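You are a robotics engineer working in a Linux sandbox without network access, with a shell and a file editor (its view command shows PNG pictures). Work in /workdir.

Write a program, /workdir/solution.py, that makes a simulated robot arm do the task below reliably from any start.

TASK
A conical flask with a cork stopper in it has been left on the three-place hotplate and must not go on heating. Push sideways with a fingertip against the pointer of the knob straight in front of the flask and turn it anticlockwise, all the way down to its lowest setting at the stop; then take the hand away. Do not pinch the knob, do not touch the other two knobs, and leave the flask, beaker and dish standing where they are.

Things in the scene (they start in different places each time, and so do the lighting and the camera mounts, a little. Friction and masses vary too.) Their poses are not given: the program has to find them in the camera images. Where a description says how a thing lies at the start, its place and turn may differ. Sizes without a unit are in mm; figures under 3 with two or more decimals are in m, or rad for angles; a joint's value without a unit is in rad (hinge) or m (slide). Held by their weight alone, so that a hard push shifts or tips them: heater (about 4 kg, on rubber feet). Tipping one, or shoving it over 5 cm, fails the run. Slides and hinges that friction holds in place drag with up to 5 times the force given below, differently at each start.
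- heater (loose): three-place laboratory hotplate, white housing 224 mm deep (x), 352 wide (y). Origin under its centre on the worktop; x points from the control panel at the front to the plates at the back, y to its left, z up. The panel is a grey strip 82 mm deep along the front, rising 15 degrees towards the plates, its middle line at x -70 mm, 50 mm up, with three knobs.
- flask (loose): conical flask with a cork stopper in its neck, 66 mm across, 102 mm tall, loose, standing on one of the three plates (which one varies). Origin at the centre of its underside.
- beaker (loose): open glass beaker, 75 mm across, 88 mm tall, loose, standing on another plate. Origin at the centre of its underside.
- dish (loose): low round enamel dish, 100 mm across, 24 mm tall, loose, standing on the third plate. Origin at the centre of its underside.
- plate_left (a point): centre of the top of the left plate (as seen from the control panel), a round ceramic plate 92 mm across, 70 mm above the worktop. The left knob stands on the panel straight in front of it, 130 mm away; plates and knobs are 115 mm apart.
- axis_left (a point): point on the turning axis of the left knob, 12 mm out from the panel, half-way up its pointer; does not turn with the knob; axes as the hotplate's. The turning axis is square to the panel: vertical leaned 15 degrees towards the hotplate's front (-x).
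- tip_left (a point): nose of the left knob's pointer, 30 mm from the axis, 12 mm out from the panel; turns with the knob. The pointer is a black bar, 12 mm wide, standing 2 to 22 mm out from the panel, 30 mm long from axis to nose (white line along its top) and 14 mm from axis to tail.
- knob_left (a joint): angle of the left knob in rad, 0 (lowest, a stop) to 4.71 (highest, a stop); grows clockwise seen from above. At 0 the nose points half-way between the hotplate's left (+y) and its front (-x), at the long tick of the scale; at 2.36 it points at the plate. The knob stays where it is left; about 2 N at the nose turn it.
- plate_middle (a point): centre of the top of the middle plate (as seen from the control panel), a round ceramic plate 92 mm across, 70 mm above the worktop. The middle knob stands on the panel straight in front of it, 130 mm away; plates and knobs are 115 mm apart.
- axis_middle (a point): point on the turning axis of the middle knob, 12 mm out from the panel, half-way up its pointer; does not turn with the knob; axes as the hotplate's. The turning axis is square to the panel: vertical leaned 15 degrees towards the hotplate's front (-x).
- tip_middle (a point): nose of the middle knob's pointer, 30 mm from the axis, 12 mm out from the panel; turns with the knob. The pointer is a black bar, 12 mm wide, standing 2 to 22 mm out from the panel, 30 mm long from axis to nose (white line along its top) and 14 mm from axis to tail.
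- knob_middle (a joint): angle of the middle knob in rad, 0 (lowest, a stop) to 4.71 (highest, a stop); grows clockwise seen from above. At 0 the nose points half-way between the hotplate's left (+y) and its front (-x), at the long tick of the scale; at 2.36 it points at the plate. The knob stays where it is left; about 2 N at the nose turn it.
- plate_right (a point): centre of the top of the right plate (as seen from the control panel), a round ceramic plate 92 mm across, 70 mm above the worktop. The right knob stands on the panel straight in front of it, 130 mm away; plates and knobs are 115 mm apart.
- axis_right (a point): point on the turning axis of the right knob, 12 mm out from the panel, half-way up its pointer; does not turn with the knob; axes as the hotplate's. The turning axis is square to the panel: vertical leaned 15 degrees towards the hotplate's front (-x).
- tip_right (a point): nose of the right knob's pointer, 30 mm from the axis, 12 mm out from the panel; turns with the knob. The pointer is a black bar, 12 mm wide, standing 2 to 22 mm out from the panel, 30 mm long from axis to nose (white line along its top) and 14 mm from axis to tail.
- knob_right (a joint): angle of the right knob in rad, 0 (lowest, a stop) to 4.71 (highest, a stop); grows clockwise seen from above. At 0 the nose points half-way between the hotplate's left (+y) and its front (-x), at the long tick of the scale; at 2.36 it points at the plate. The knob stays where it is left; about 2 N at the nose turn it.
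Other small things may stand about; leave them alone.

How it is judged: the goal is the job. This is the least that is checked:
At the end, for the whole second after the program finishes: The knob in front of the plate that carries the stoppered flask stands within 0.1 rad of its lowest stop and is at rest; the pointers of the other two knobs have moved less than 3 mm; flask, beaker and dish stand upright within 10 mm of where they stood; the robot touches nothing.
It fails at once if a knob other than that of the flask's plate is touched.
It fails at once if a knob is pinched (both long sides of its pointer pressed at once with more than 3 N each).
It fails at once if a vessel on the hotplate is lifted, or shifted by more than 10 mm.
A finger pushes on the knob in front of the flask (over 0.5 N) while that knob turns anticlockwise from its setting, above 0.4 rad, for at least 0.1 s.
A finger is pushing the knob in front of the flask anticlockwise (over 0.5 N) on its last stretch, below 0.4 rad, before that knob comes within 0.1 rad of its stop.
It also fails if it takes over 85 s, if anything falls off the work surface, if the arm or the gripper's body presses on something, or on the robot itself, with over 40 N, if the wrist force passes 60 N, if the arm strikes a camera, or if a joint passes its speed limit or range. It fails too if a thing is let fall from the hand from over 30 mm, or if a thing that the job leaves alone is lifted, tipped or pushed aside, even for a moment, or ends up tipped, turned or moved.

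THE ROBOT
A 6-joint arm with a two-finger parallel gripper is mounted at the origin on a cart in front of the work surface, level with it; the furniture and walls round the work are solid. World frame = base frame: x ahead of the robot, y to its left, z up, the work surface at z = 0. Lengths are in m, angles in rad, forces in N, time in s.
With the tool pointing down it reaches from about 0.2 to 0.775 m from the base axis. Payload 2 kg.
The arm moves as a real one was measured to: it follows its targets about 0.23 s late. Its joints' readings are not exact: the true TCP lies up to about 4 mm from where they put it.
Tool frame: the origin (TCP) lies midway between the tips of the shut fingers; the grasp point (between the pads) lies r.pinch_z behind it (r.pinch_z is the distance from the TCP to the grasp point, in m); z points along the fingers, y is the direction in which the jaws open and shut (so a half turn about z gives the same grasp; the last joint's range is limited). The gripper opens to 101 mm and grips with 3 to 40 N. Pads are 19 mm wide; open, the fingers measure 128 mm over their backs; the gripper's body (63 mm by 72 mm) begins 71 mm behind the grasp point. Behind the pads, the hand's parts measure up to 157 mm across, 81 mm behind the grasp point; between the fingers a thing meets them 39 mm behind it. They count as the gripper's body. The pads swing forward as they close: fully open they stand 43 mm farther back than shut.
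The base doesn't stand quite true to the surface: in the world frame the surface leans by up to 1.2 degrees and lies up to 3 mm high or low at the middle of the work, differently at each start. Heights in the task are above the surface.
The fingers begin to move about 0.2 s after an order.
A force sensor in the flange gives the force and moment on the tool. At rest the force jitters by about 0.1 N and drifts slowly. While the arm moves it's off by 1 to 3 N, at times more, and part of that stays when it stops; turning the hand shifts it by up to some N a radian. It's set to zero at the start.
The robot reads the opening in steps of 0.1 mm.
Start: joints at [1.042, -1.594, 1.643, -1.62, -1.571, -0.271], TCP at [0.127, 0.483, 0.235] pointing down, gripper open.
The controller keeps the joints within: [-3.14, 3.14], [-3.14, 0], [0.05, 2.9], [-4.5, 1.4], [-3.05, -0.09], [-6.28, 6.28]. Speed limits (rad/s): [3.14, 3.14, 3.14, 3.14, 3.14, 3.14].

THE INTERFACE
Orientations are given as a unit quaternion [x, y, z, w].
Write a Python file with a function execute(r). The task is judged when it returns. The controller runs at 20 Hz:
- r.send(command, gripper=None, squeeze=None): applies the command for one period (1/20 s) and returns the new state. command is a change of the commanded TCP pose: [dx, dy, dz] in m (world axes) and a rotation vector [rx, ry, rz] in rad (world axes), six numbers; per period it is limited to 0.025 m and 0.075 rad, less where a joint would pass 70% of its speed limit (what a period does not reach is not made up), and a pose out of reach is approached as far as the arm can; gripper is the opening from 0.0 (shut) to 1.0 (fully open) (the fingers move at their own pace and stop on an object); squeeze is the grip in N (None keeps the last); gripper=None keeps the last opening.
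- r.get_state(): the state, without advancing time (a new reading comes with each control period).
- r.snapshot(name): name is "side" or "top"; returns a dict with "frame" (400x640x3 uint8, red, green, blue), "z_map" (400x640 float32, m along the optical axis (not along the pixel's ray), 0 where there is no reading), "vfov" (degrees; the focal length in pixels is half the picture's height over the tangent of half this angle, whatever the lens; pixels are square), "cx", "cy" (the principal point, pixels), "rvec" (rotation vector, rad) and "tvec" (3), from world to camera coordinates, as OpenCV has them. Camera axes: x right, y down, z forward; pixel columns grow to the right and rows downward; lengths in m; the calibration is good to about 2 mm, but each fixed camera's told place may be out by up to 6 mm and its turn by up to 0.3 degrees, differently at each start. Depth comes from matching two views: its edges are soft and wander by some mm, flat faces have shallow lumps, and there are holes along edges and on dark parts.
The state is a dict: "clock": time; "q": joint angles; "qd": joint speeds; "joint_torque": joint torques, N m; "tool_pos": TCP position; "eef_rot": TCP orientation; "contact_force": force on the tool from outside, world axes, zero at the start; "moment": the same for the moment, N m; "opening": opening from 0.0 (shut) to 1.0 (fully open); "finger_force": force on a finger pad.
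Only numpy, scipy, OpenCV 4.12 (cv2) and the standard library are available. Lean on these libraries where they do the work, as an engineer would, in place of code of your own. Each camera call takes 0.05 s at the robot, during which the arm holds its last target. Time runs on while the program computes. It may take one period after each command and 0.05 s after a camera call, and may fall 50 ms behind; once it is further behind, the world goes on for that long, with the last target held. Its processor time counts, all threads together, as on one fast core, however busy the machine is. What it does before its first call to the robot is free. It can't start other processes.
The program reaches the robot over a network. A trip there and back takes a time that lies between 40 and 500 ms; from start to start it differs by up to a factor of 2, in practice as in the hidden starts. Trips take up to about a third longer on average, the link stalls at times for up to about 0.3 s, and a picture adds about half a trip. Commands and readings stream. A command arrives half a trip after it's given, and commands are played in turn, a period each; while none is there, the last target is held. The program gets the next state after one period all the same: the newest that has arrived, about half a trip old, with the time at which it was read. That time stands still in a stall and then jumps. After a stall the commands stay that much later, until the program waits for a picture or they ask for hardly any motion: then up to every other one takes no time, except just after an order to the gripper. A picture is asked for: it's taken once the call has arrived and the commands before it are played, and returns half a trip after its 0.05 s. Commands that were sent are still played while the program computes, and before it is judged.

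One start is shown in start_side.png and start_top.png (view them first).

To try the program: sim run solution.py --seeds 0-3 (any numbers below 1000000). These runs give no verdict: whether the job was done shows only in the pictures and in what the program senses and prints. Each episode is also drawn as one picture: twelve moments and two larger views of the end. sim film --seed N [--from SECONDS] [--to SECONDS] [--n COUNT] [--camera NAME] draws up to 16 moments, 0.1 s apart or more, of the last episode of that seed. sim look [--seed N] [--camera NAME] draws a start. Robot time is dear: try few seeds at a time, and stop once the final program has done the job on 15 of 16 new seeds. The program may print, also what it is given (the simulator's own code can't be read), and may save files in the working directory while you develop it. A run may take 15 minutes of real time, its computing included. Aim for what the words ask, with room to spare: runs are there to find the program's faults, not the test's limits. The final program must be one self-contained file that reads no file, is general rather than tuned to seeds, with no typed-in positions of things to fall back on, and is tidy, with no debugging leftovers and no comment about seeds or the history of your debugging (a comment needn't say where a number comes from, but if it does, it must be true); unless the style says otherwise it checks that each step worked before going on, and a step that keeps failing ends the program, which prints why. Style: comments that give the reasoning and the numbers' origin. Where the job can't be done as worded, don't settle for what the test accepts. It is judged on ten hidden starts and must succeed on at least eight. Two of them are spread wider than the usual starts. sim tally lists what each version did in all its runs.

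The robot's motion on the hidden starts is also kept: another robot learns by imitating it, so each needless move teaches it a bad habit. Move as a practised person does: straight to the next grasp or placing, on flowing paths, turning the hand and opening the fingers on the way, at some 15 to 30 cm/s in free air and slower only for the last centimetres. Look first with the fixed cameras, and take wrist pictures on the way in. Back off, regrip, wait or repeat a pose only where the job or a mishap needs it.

View /workdir/start_side.png

View /workdir/start_top.png

```bash
cd /workdir; ls -la; sim --help; sim run --help; sim look --help; sim film --help; nproc; python3 -c "import matplotlib"
```

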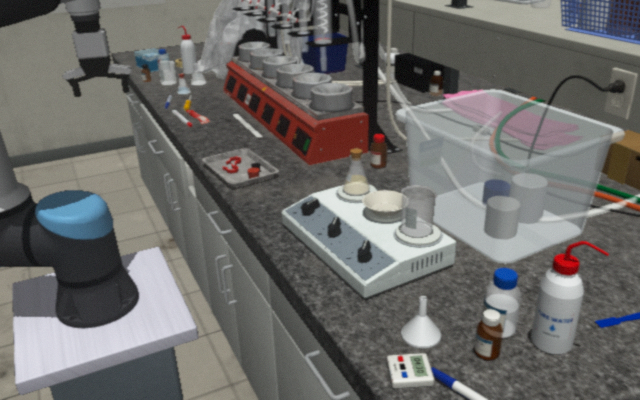

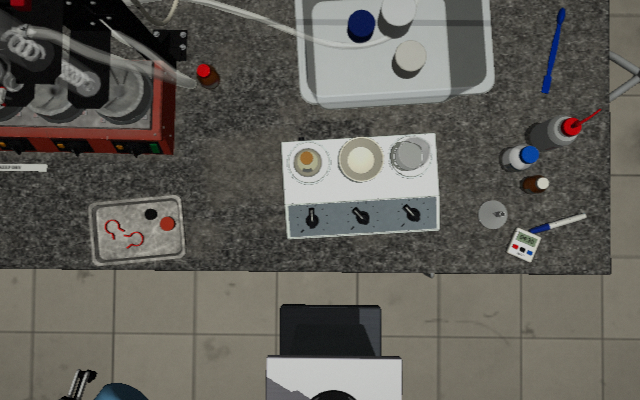

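```text
total 828
drwxr-xr-x  3 agent agent   4096 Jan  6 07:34 .
drwxr-xr-x 23 root  root    4096 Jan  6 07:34 ..
drwxr-xr-x  2 agent agent   4096 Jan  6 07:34 pics
-rw-r--r--  1 agent agent 421424 Jan  1  1970 start_side.png
-rw-r--r--  1 agent agent 411800 Jan  1  1970 start_top.png
usage: sim [-h] {run,look,film,tally} ...

positional arguments:
  {run,look,film,tally}

options:
  -h, --help            show this help message and exit
usage: sim run [-h] [--seeds SEEDS] [--film] program

positional arguments:
  program

options:
  -h, --help     show this help message and exit
  --seeds SEEDS
  --film
usage: sim look [-h] [--seed SEED] [--camera CAMERA]

options:
  -h, --help       show this help message and exit
  --seed SEED
  --camera CAMERA
usage: sim film [-h] [--seed SEED] [--from START] [--to STOP] [--n N]
                [--camera CAMERA]

options:
  -h, --help       show this help message and exit
  --seed SEED
  --from START
  --to STOP
  --n N
  --camera CAMERA
4
Traceback (most recent call last):
  File "<string>", line 1, in <module>
    import matplotlib
ModuleNotFoundError: No module named 'matplotlib'
```

```bash
cd /workdir; mkdir -p data; cat > cap.py <<'E'
import numpy as np, pickle, time, glob
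def execute(r):
    s=r.get_state(); print(s, r.pinch_z, [a for a in dir(r) if not a.startswith('_')])
    d={'state':s}
    for k in range(2):
      for n in ('top','side'):
        d[n+str(k)]=r.snapshot(n); print(r.get_state()['clock'])
    for n in ('top0','side0'): print({k:v for k,v in d[n].items() if k not in('frame','z_map')})
    n=len(glob.glob('/workdir/data/*.pkl'))
    pickle.dump(d,open('/workdir/data/c_%d.pkl'%(int(abs(d['top0']['tvec'][0])*1e7)),'wb'))
E
time sim run cap.py --seeds 0-5; ls data pics; sim tally
```

```text
seed 0: ran (4.43 s)
  peaks (forces smoothed over 0.04 s; joint_speed as a share of its limit): {'wrist_N': 0.02, 'joint_speed': 0.0}
  printed:
    {'clock': 0.0, 'q': array([ 1.041696, -1.5939  ,  1.6434  , -1.6203  , -1.5708  , -0.271308]), 'qd': array([ 0.00059744, -0.00087487, -0.00234155, -0.00032353, -0.00189623,
            0.00047338]), 'joint_torque': array([ 5.21623473e-02, -2.15163124e+01, -2.24703466e+01, -2.42740648e+00,
           -2.01069008e-02,  1.91454918e-02]), 'tool_pos': array([0.12746686, 0.48347238, 0.23499387]), 'eef_rot': array([7.92132077e-01, 6.10349714e-01, 2.39210960e-06, 1.01194345e-06]), 'contact_force': array([0., 0., 0.]), 'moment': array([-5.97932999e-05, -8.41310832e-04,  5.08917672e-04]), 'finger_force': 0.0, 'opening': 1.0003174603174603} 0.015 ['Unreachable', 'get_state', 'pinch_z', 'send', 'snapshot']
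    0.5333
    1.3333
    2.1167
    2.8917
    {'vfov': 37.13149837029166, 'cx': 317.0532543404209, 'cy': 200.43622775625204, 'rvec': array([ 2.19280222, -2.1874691 ,  0.04681375]), 'tvec': array([0.04005203, 0.54133483, 1.36100648])}
    {'vfov': 37.419286242970585, 'cx': 327.90420804499524, 'cy': 197.62298511272354, 'rvec': array([ 1.99292339, -0.50280455,  0.27030622]), 'tvec': array([-0.45394306,  0.19266356,  1.12682338])}
seed 1: ran (3.67 s)
  peaks (forces smoothed over 0.04 s; joint_speed as a share of its limit): {'wrist_N': 0.02, 'joint_speed': 0.0}
  printed:
    {'clock': 0.0, 'q': array([ 1.041696, -1.5939  ,  1.6434  , -1.6203  , -1.5708  , -0.271296]), 'qd': array([-0.00010255,  0.0004692 , -0.00173865, -0.00026346,  0.00184549,
            0.00188151]), 'joint_torque': array([-4.04266368e-01, -2.07920633e+01, -2.24963898e+01, -2.45221539e+00,
            1.93201586e-02,  4.44332900e-02]), 'tool_pos': array([0.12746686, 0.48347238, 0.23499387]), 'eef_rot': array([7.92135739e-01, 6.10344961e-01, 2.39211567e-06, 1.01192909e-06]), 'contact_force': array([0., 0., 0.]), 'moment': array([0.00975127, 0.00650047, 0.00367439]), 'finger_force': 0.0, 'opening': 1.0003174603174603} 0.015 ['Unreachable', 'get_state', 'pinch_z', 'send', 'snapshot']
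    0.4083
    0.9667
    1.5833
    2.1417
    {'vfov': 37.13149837029166, 'cx': 317.0532543404209, 'cy': 200.43622775625204, 'rvec': array([ 2.19797638, -2.24049354,  0.02135415]), 'tvec': array([0.0333663 , 0.50679065, 1.37561637])}
    {'vfov': 37.419286242970585, 'cx': 327.90420804499524, 'cy': 197.62298511272354, 'rvec': array([ 2.04684039, -0.49965205,  0.25496251]), 'tvec': array([-0.46328248,  0.17807606,  1.13911097])}
seed 2: ran (3.11 s)
  peaks (forces smoothed over 0.04 s; joint_speed as a share of its limit): {'wrist_N': 0.03, 'joint_speed': 0.0}
  printed:
    {'clock': 0.0, 'q': array([ 1.041708, -1.5939  ,  1.6434  , -1.6203  , -1.5708  , -0.271296]), 'qd': array([-0.00063298, -0.00060647,  0.00078852,  0.00084298,  0.00113279,
           -0.00192832]), 'joint_torque': array([ 1.67699485e-01, -2.18012079e+01, -2.24599840e+01, -2.42080303e+00,
           -1.21405596e-02, -3.42621705e-02]), 'tool_pos': array([0.12746106, 0.48347391, 0.23499387]), 'eef_rot': array([7.92132077e-01, 6.10349714e-01, 2.39212174e-06, 1.01191474e-06]), 'contact_force': array([0., 0., 0.]), 'moment': array([-0.00014969,  0.00141665,  0.00106828]), 'finger_force': 0.0, 'opening': 1.0003174603174603} 0.015 ['Unreachable', 'get_state', 'pinch_z', 'send', 'snapshot']
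    0.3
    0.7583
    1.225
    1.675
    {'vfov': 37.13149837029166, 'cx': 317.0532543404209, 'cy': 200.43622775625204, 'rvec': array([ 2.15271609, -2.21805636,  0.03960592]), 'tvec': array([0.04465452, 0.52405184, 1.38178819])}
    {'vfov': 37.419286242970585, 'cx': 327.90420804499524, 'cy': 197.62298511272354, 'rvec': array([ 1.98822021, -0.48005344,  0.26917104]), 'tvec': array([-0.46237478,  0.20981955,  1.12850302])}
seed 3: ran (4.18 s)
  peaks (forces smoothed over 0.04 s; joint_speed as a share of its limit): {'wrist_N': 0.04, 'joint_speed': 0.0}
  printed:
    {'clock': 0.0, 'q': array([ 1.041696, -1.5939  ,  1.6434  , -1.6203  , -1.5708  , -0.271296]), 'qd': array([-0.0008781 ,  0.00115418,  0.00054552,  0.0005737 , -0.00049177,
           -0.00139209]), 'joint_torque': array([ 5.33473111e-01, -2.19231940e+01, -2.24639161e+01, -2.36450476e+00,
            4.14160224e-02, -6.84242964e-03]), 'tool_pos': array([0.12746686, 0.48347238, 0.23499387]), 'eef_rot': array([7.92135739e-01, 6.10344961e-01, 2.39211567e-06, 1.01192909e-06]), 'contact_force': array([0., 0., 0.]), 'moment': array([-0.00767663,  0.00120237,  0.00585209]), 'finger_force': 0.0, 'opening': 1.0003174603174603} 0.015 ['Unreachable', 'get_state', 'pinch_z', 'send', 'snapshot']
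    0.5
    1.1917
    1.9083
    2.6583
    {'vfov': 37.13149837029166, 'cx': 317.0532543404209, 'cy': 200.43622775625204, 'rvec': array([ 2.17501544, -2.20271841,  0.05182232]), 'tvec': array([0.03465538, 0.51937419, 1.37340641])}
    {'vfov': 37.419286242970585, 'cx': 327.90420804499524, 'cy': 197.62298511272354, 'rvec': array([ 2.01974348, -0.44018926,  0.32509277]), 'tvec': array([-0.46606475,  0.15354861,  1.12983645])}
seed 4: ran (3.43 s)
  peaks (forces smoothed over 0.04 s; joint_speed as a share of its limit): {'wrist_N': 0.02, 'joint_speed': 0.0}
  printed:
    {'clock': 0.0, 'q': array([ 1.041696, -1.5939  ,  1.6434  , -1.6203  , -1.5708  , -0.271296]), 'qd': array([-0.00015755,  0.00067652, -0.00122831, -0.00055549, -0.00077903,
            0.00026808]), 'joint_torque': array([ -0.30216991, -20.88771129, -22.5338277 ,  -2.44114819,
            -0.06240551,  -0.02608468]), 'tool_pos': array([0.12746686, 0.48347238, 0.23499387]), 'eef_rot': array([7.92135739e-01, 6.10344961e-01, 2.39211567e-06, 1.01192909e-06]), 'contact_force': array([0., 0., 0.]), 'moment': array([ 0.00136178, -0.00254697,  0.01191858]), 'finger_force': 0.0, 'opening': 1.0003174603174603} 0.015 ['Unreachable', 'get_state', 'pinch_z', 'send', 'snapshot']
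    0.35
    0.8833
    1.3917
    1.9667
    {'vfov': 37.13149837029166, 'cx': 317.0532543404209, 'cy': 200.43622775625204, 'rvec': array([ 2.16878018, -2.24069537,  0.06032941]), 'tvec': array([0.03706702, 0.54507334, 1.35870059])}
    {'vfov': 37.419286242970585, 'cx': 327.90420804499524, 'cy': 197.62298511272354, 'rvec': array([ 2.0313802 , -0.47742706,  0.29552869]), 'tvec': array([-0.47527421,  0.19307167,  1.13122179])}
seed 5: ran (4.27 s)
  peaks (forces smoothed over 0.04 s; joint_speed as a share of its limit): {'wrist_N': 0.03, 'joint_speed': 0.0}
  printed:
    {'clock': 0.0, 'q': array([ 1.041696, -1.5939  ,  1.6434  , -1.6203  , -1.5708  , -0.271308]), 'qd': array([ 0.00037278,  0.0020128 , -0.00099598, -0.00142748,  0.00025325,
            0.00026756]), 'joint_torque': array([ 6.89188625e-02, -2.19614957e+01, -2.25151725e+01, -2.37838993e+00,
           -7.64056872e-02,  2.22288724e-02]), 'tool_pos': array([0.12746686, 0.48347238, 0.23499387]), 'eef_rot': array([7.92132077e-01, 6.10349714e-01, 2.39210960e-06, 1.01194345e-06]), 'contact_force': array([0., 0., 0.]), 'moment': array([-0.01147033, -0.00403424, -0.00097858]), 'finger_force': 0.0, 'opening': 1.0003174603174603} 0.015 ['Unreachable', 'get_state', 'pinch_z', 'send', 'snapshot']
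    0.4667
    1.25
    1.9417
    2.7333
    {'vfov': 37.13149837029166, 'cx': 317.0532543404209, 'cy': 200.43622775625204, 'rvec': array([ 2.16161592, -2.20600885,  0.05094821]), 'tvec': array([0.03619757, 0.52943566, 1.37637908])}
    {'vfov': 37.419286242970585, 'cx': 327.90420804499524, 'cy': 197.62298511272354, 'rvec': array([ 1.99594817, -0.4637586 ,  0.2480451 ]), 'tvec': array([-0.44920862,  0.19058718,  1.1373622 ])}
6 run
data:
c_333662.pkl
c_346553.pkl
c_361975.pkl
c_370670.pkl
c_400520.pkl
c_446545.pkl

pics:
version 1, cap.py: 6 runs, on seeds 0-5; peak wrist force 0 N, highest fall 0 mm, largest shift of a thing to be left alone 0 mm
The program as it stands hasn't run.

real	0m13.266s
user	0m0.020s
sys	0m0.004s
```

```bash
cd /workdir; cat > view.py <<'E'
import numpy as np,cv2,pickle,glob
rows=[];rows2=[]
for f in sorted(glob.glob('data/c_*.pkl')):
    d=pickle.load(open(f,'rb'))
    t=d['top0'];s=d['side0']
    a=t['frame'][90:290,220:500,::-1]; z=t['z_map'][90:290,220:500]
    zc=cv2.applyColorMap(np.clip((1.40-z)/0.2*255,0,255).astype(np.uint8),cv2.COLORMAP_TURBO); zc[z==0]=0
    b=s['frame'][120:320,230:510,::-1]; z=s['z_map'][120:320,230:510]
    zd=cv2.applyColorMap(np.clip((1.45-z)/0.6*255,0,255).astype(np.uint8),cv2.COLORMAP_TURBO); zd[z==0]=0
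    rows.append(cv2.resize(np.hstack([a,zc,b,zd]),None,fx=1.7,fy=1.7,interpolation=cv2.INTER_CUBIC))
cv2.imwrite('v1.png',np.vstack(rows[:3]));cv2.imwrite('v2.png',np.vstack(rows[3:]))
E
python3 view.py; sim look --seed 7; ls pics
```

View /workdir/v1.png

View /workdir/v2.png

```text
picture: /workdir/pics/look_1.png
look_1.png
```

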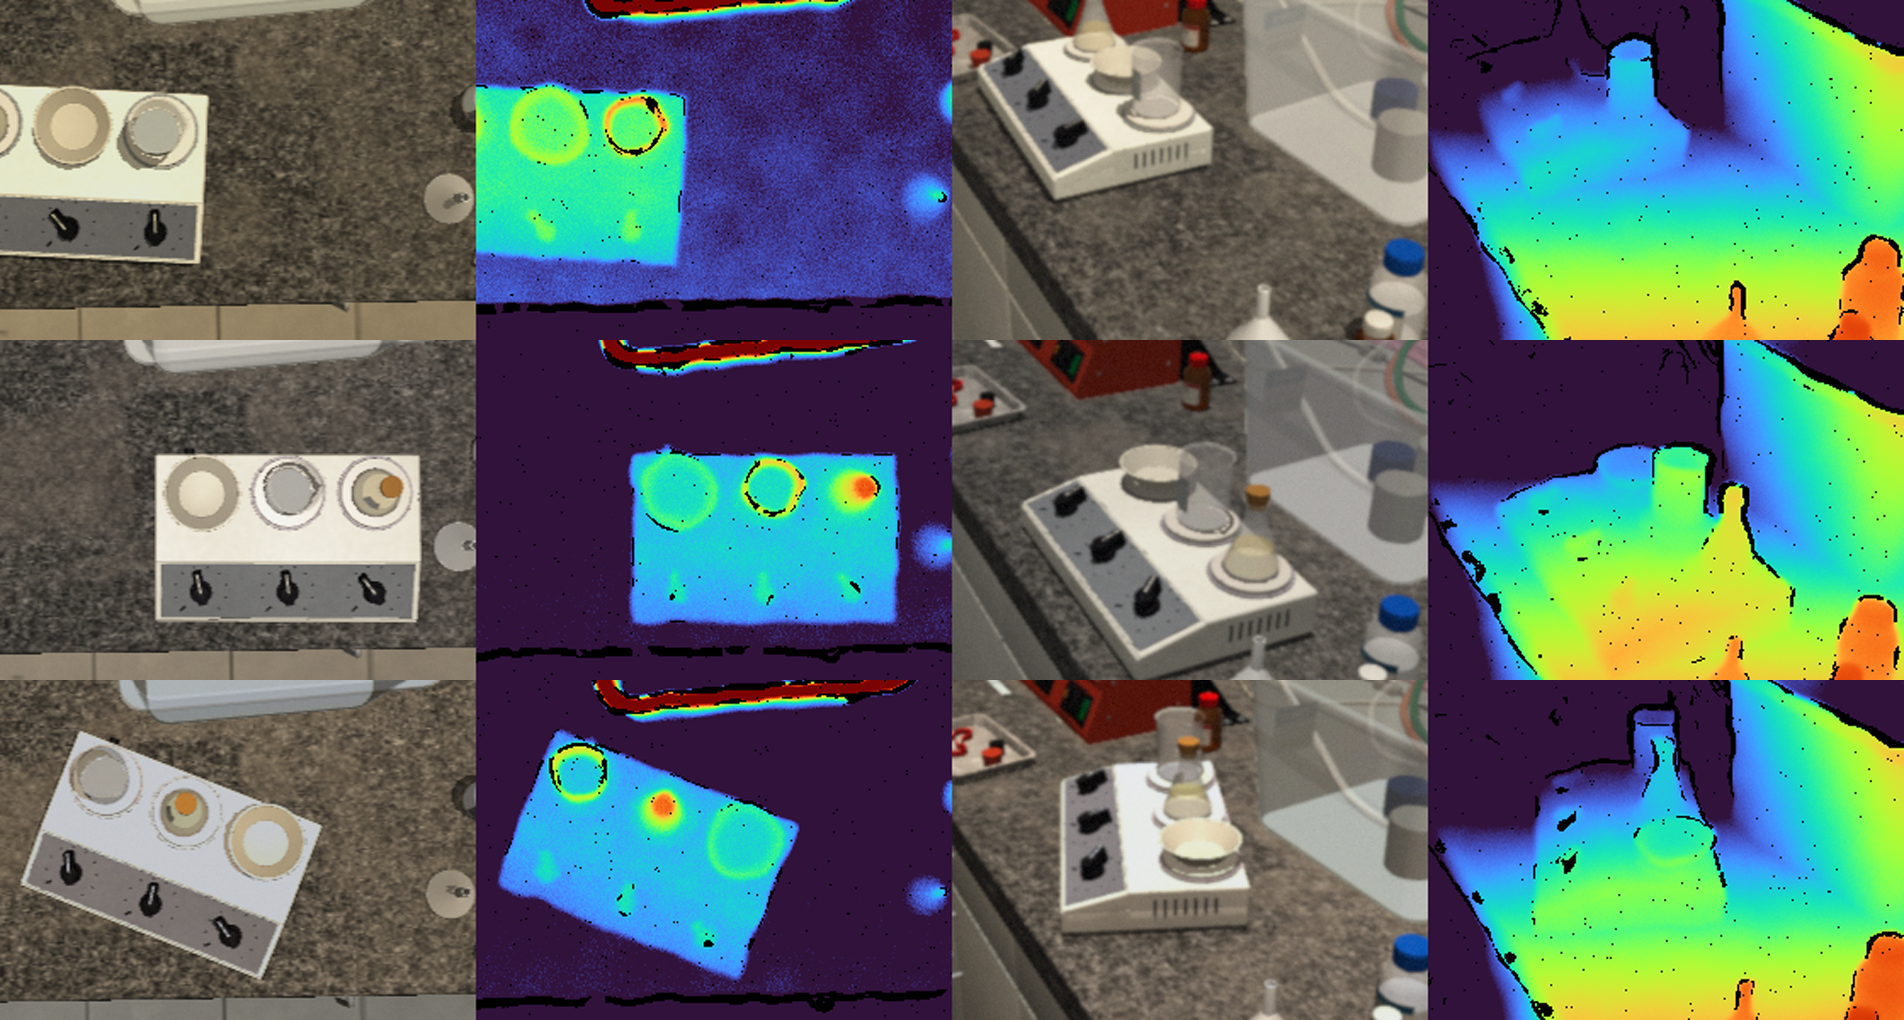

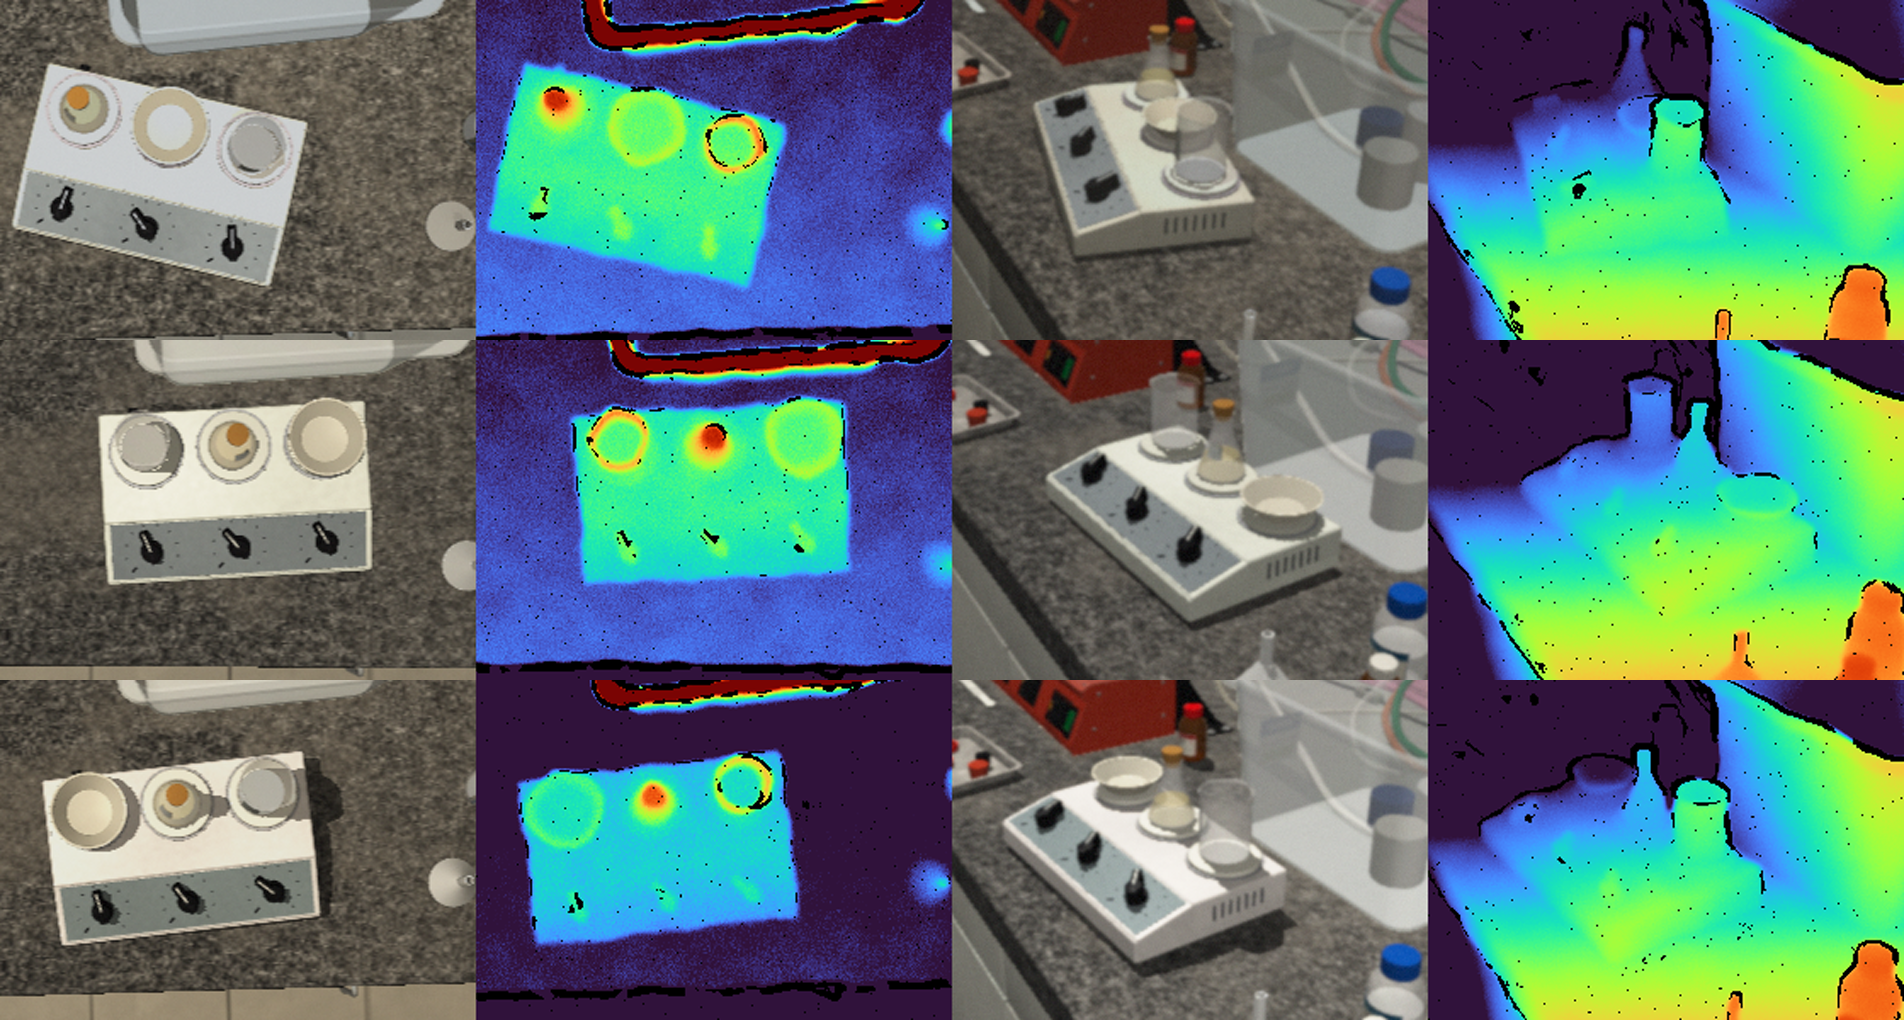

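View /workdir/pics/look_1.png

```bash
cd /workdir; cat > view2.py <<'E'
import numpy as np,cv2,pickle,glob
def cloud(t):
    f=200/np.tan(np.radians(t['vfov'])/2); v,u=np.mgrid[:400,:640]
    z=t['z_map']; P=np.dstack([(u-t['cx'])/f*z,(v-t['cy'])/f*z,z])
    R=cv2.Rodrigues(np.array(t['rvec']))[0]
    return (P-t['tvec'])@R, z>0, -R.T@t['tvec']
for f in sorted(glob.glob('data/c_*.pkl')):
    d=pickle.load(open(f,'rb'))
    for n in('top0','top1','side0'):
        W,ok,c=cloud(d[n])
        m=ok&(abs(W[...,2])<0.02)&(W[...,0]>0.3)&(W[...,0]<0.7)&(abs(W[...,1])<0.4)
        P=W[m]
        for i in range(4):
            A=np.c_[P[:,0]-0.45,P[:,1],np.ones(len(P))];k=np.linalg.lstsq(A,P[:,2],rcond=None)[0];e=P[:,2]-A@k;P=P[abs(e)<2.5*e.std()]
        print(f,n,c.round(3),k.round(4),e.std().round(4))
d=pickle.load(open('data/c_361975.pkl','rb'))
a=cv2.resize(d['top0']['frame'][160:260,225:405,::-1],None,fx=8,fy=8,interpolation=cv2.INTER_NEAREST)
b=cv2.resize(d['side0']['frame'][160:260,260:440,::-1],None,fx=8,fy=8,interpolation=cv2.INTER_NEAREST)
cv2.imwrite('v1.png',np.vstack([a,b]))
E
python3 view2.py; sim look --camera foo
```

View /workdir/v1.png

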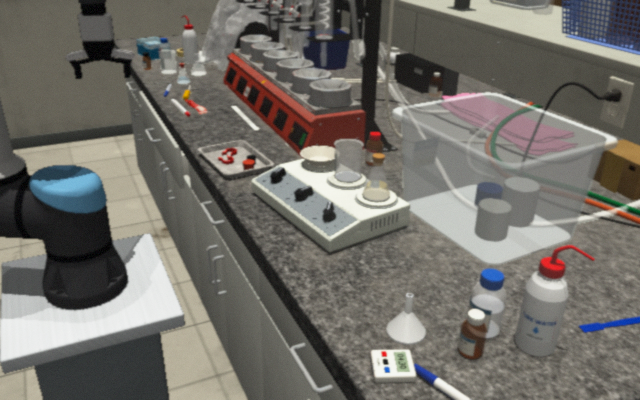

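```text
data/c_333662.pkl top0 [0.491 0.034 1.381] [-0.0189  0.0015 -0.006 ] 0.0033
data/c_333662.pkl top1 [0.491 0.034 1.381] [-0.019   0.0029 -0.0059] 0.0032
data/c_333662.pkl side0 [ 0.028 -1.016  0.715] [-0.0169 -0.0023 -0.0043] 0.0022
data/c_346553.pkl top0 [0.442 0.017 1.401] [ 0.0175  0.001  -0.0061] 0.0033
data/c_346553.pkl top1 [0.442 0.017 1.401] [ 0.0177  0.0016 -0.0061] 0.0034
data/c_346553.pkl side0 [-0.016 -1.028  0.678] [ 0.0245  0.0005 -0.0068] 0.0027
data/c_361975.pkl top0 [0.446 0.007 1.406] [-0.0017  0.018  -0.0018] 0.0033
data/c_361975.pkl top1 [0.446 0.007 1.406] [-0.0007  0.0173 -0.0019] 0.0033
data/c_361975.pkl side0 [ 0.027 -1.039  0.672] [0.0043 0.0188 0.0021] 0.0023
data/c_370670.pkl top0 [0.487 0.036 1.381] [-0.0141 -0.0029 -0.0002] 0.0032
data/c_370670.pkl top1 [0.487 0.036 1.381] [-0.0147 -0.0039 -0.0001] 0.0032
data/c_370670.pkl side0 [ 0.013 -1.013  0.719] [-0.0084  0.0021  0.0038] 0.0021
data/c_400520.pkl top0 [0.469 0.028 1.388] [-0.002   0.0109  0.0049] 0.0032
data/c_400520.pkl top1 [0.469 0.028 1.388] [-0.0024  0.0111  0.0051] 0.0032
data/c_400520.pkl side0 [-1.000e-03 -1.029e+00  6.730e-01] [-0.0007  0.0134 -0.0015] 0.0022
data/c_446545.pkl top0 [0.45  0.006 1.408] [0.0057 0.016  0.0055] 0.0032
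data/c_446545.pkl top1 [0.45  0.006 1.408] [0.0067 0.017  0.0056] 0.0033
data/c_446545.pkl side0 [ 0.019 -1.031  0.683] [0.0099 0.0182 0.0033] 0.0022
refused: cameras: side, top
```

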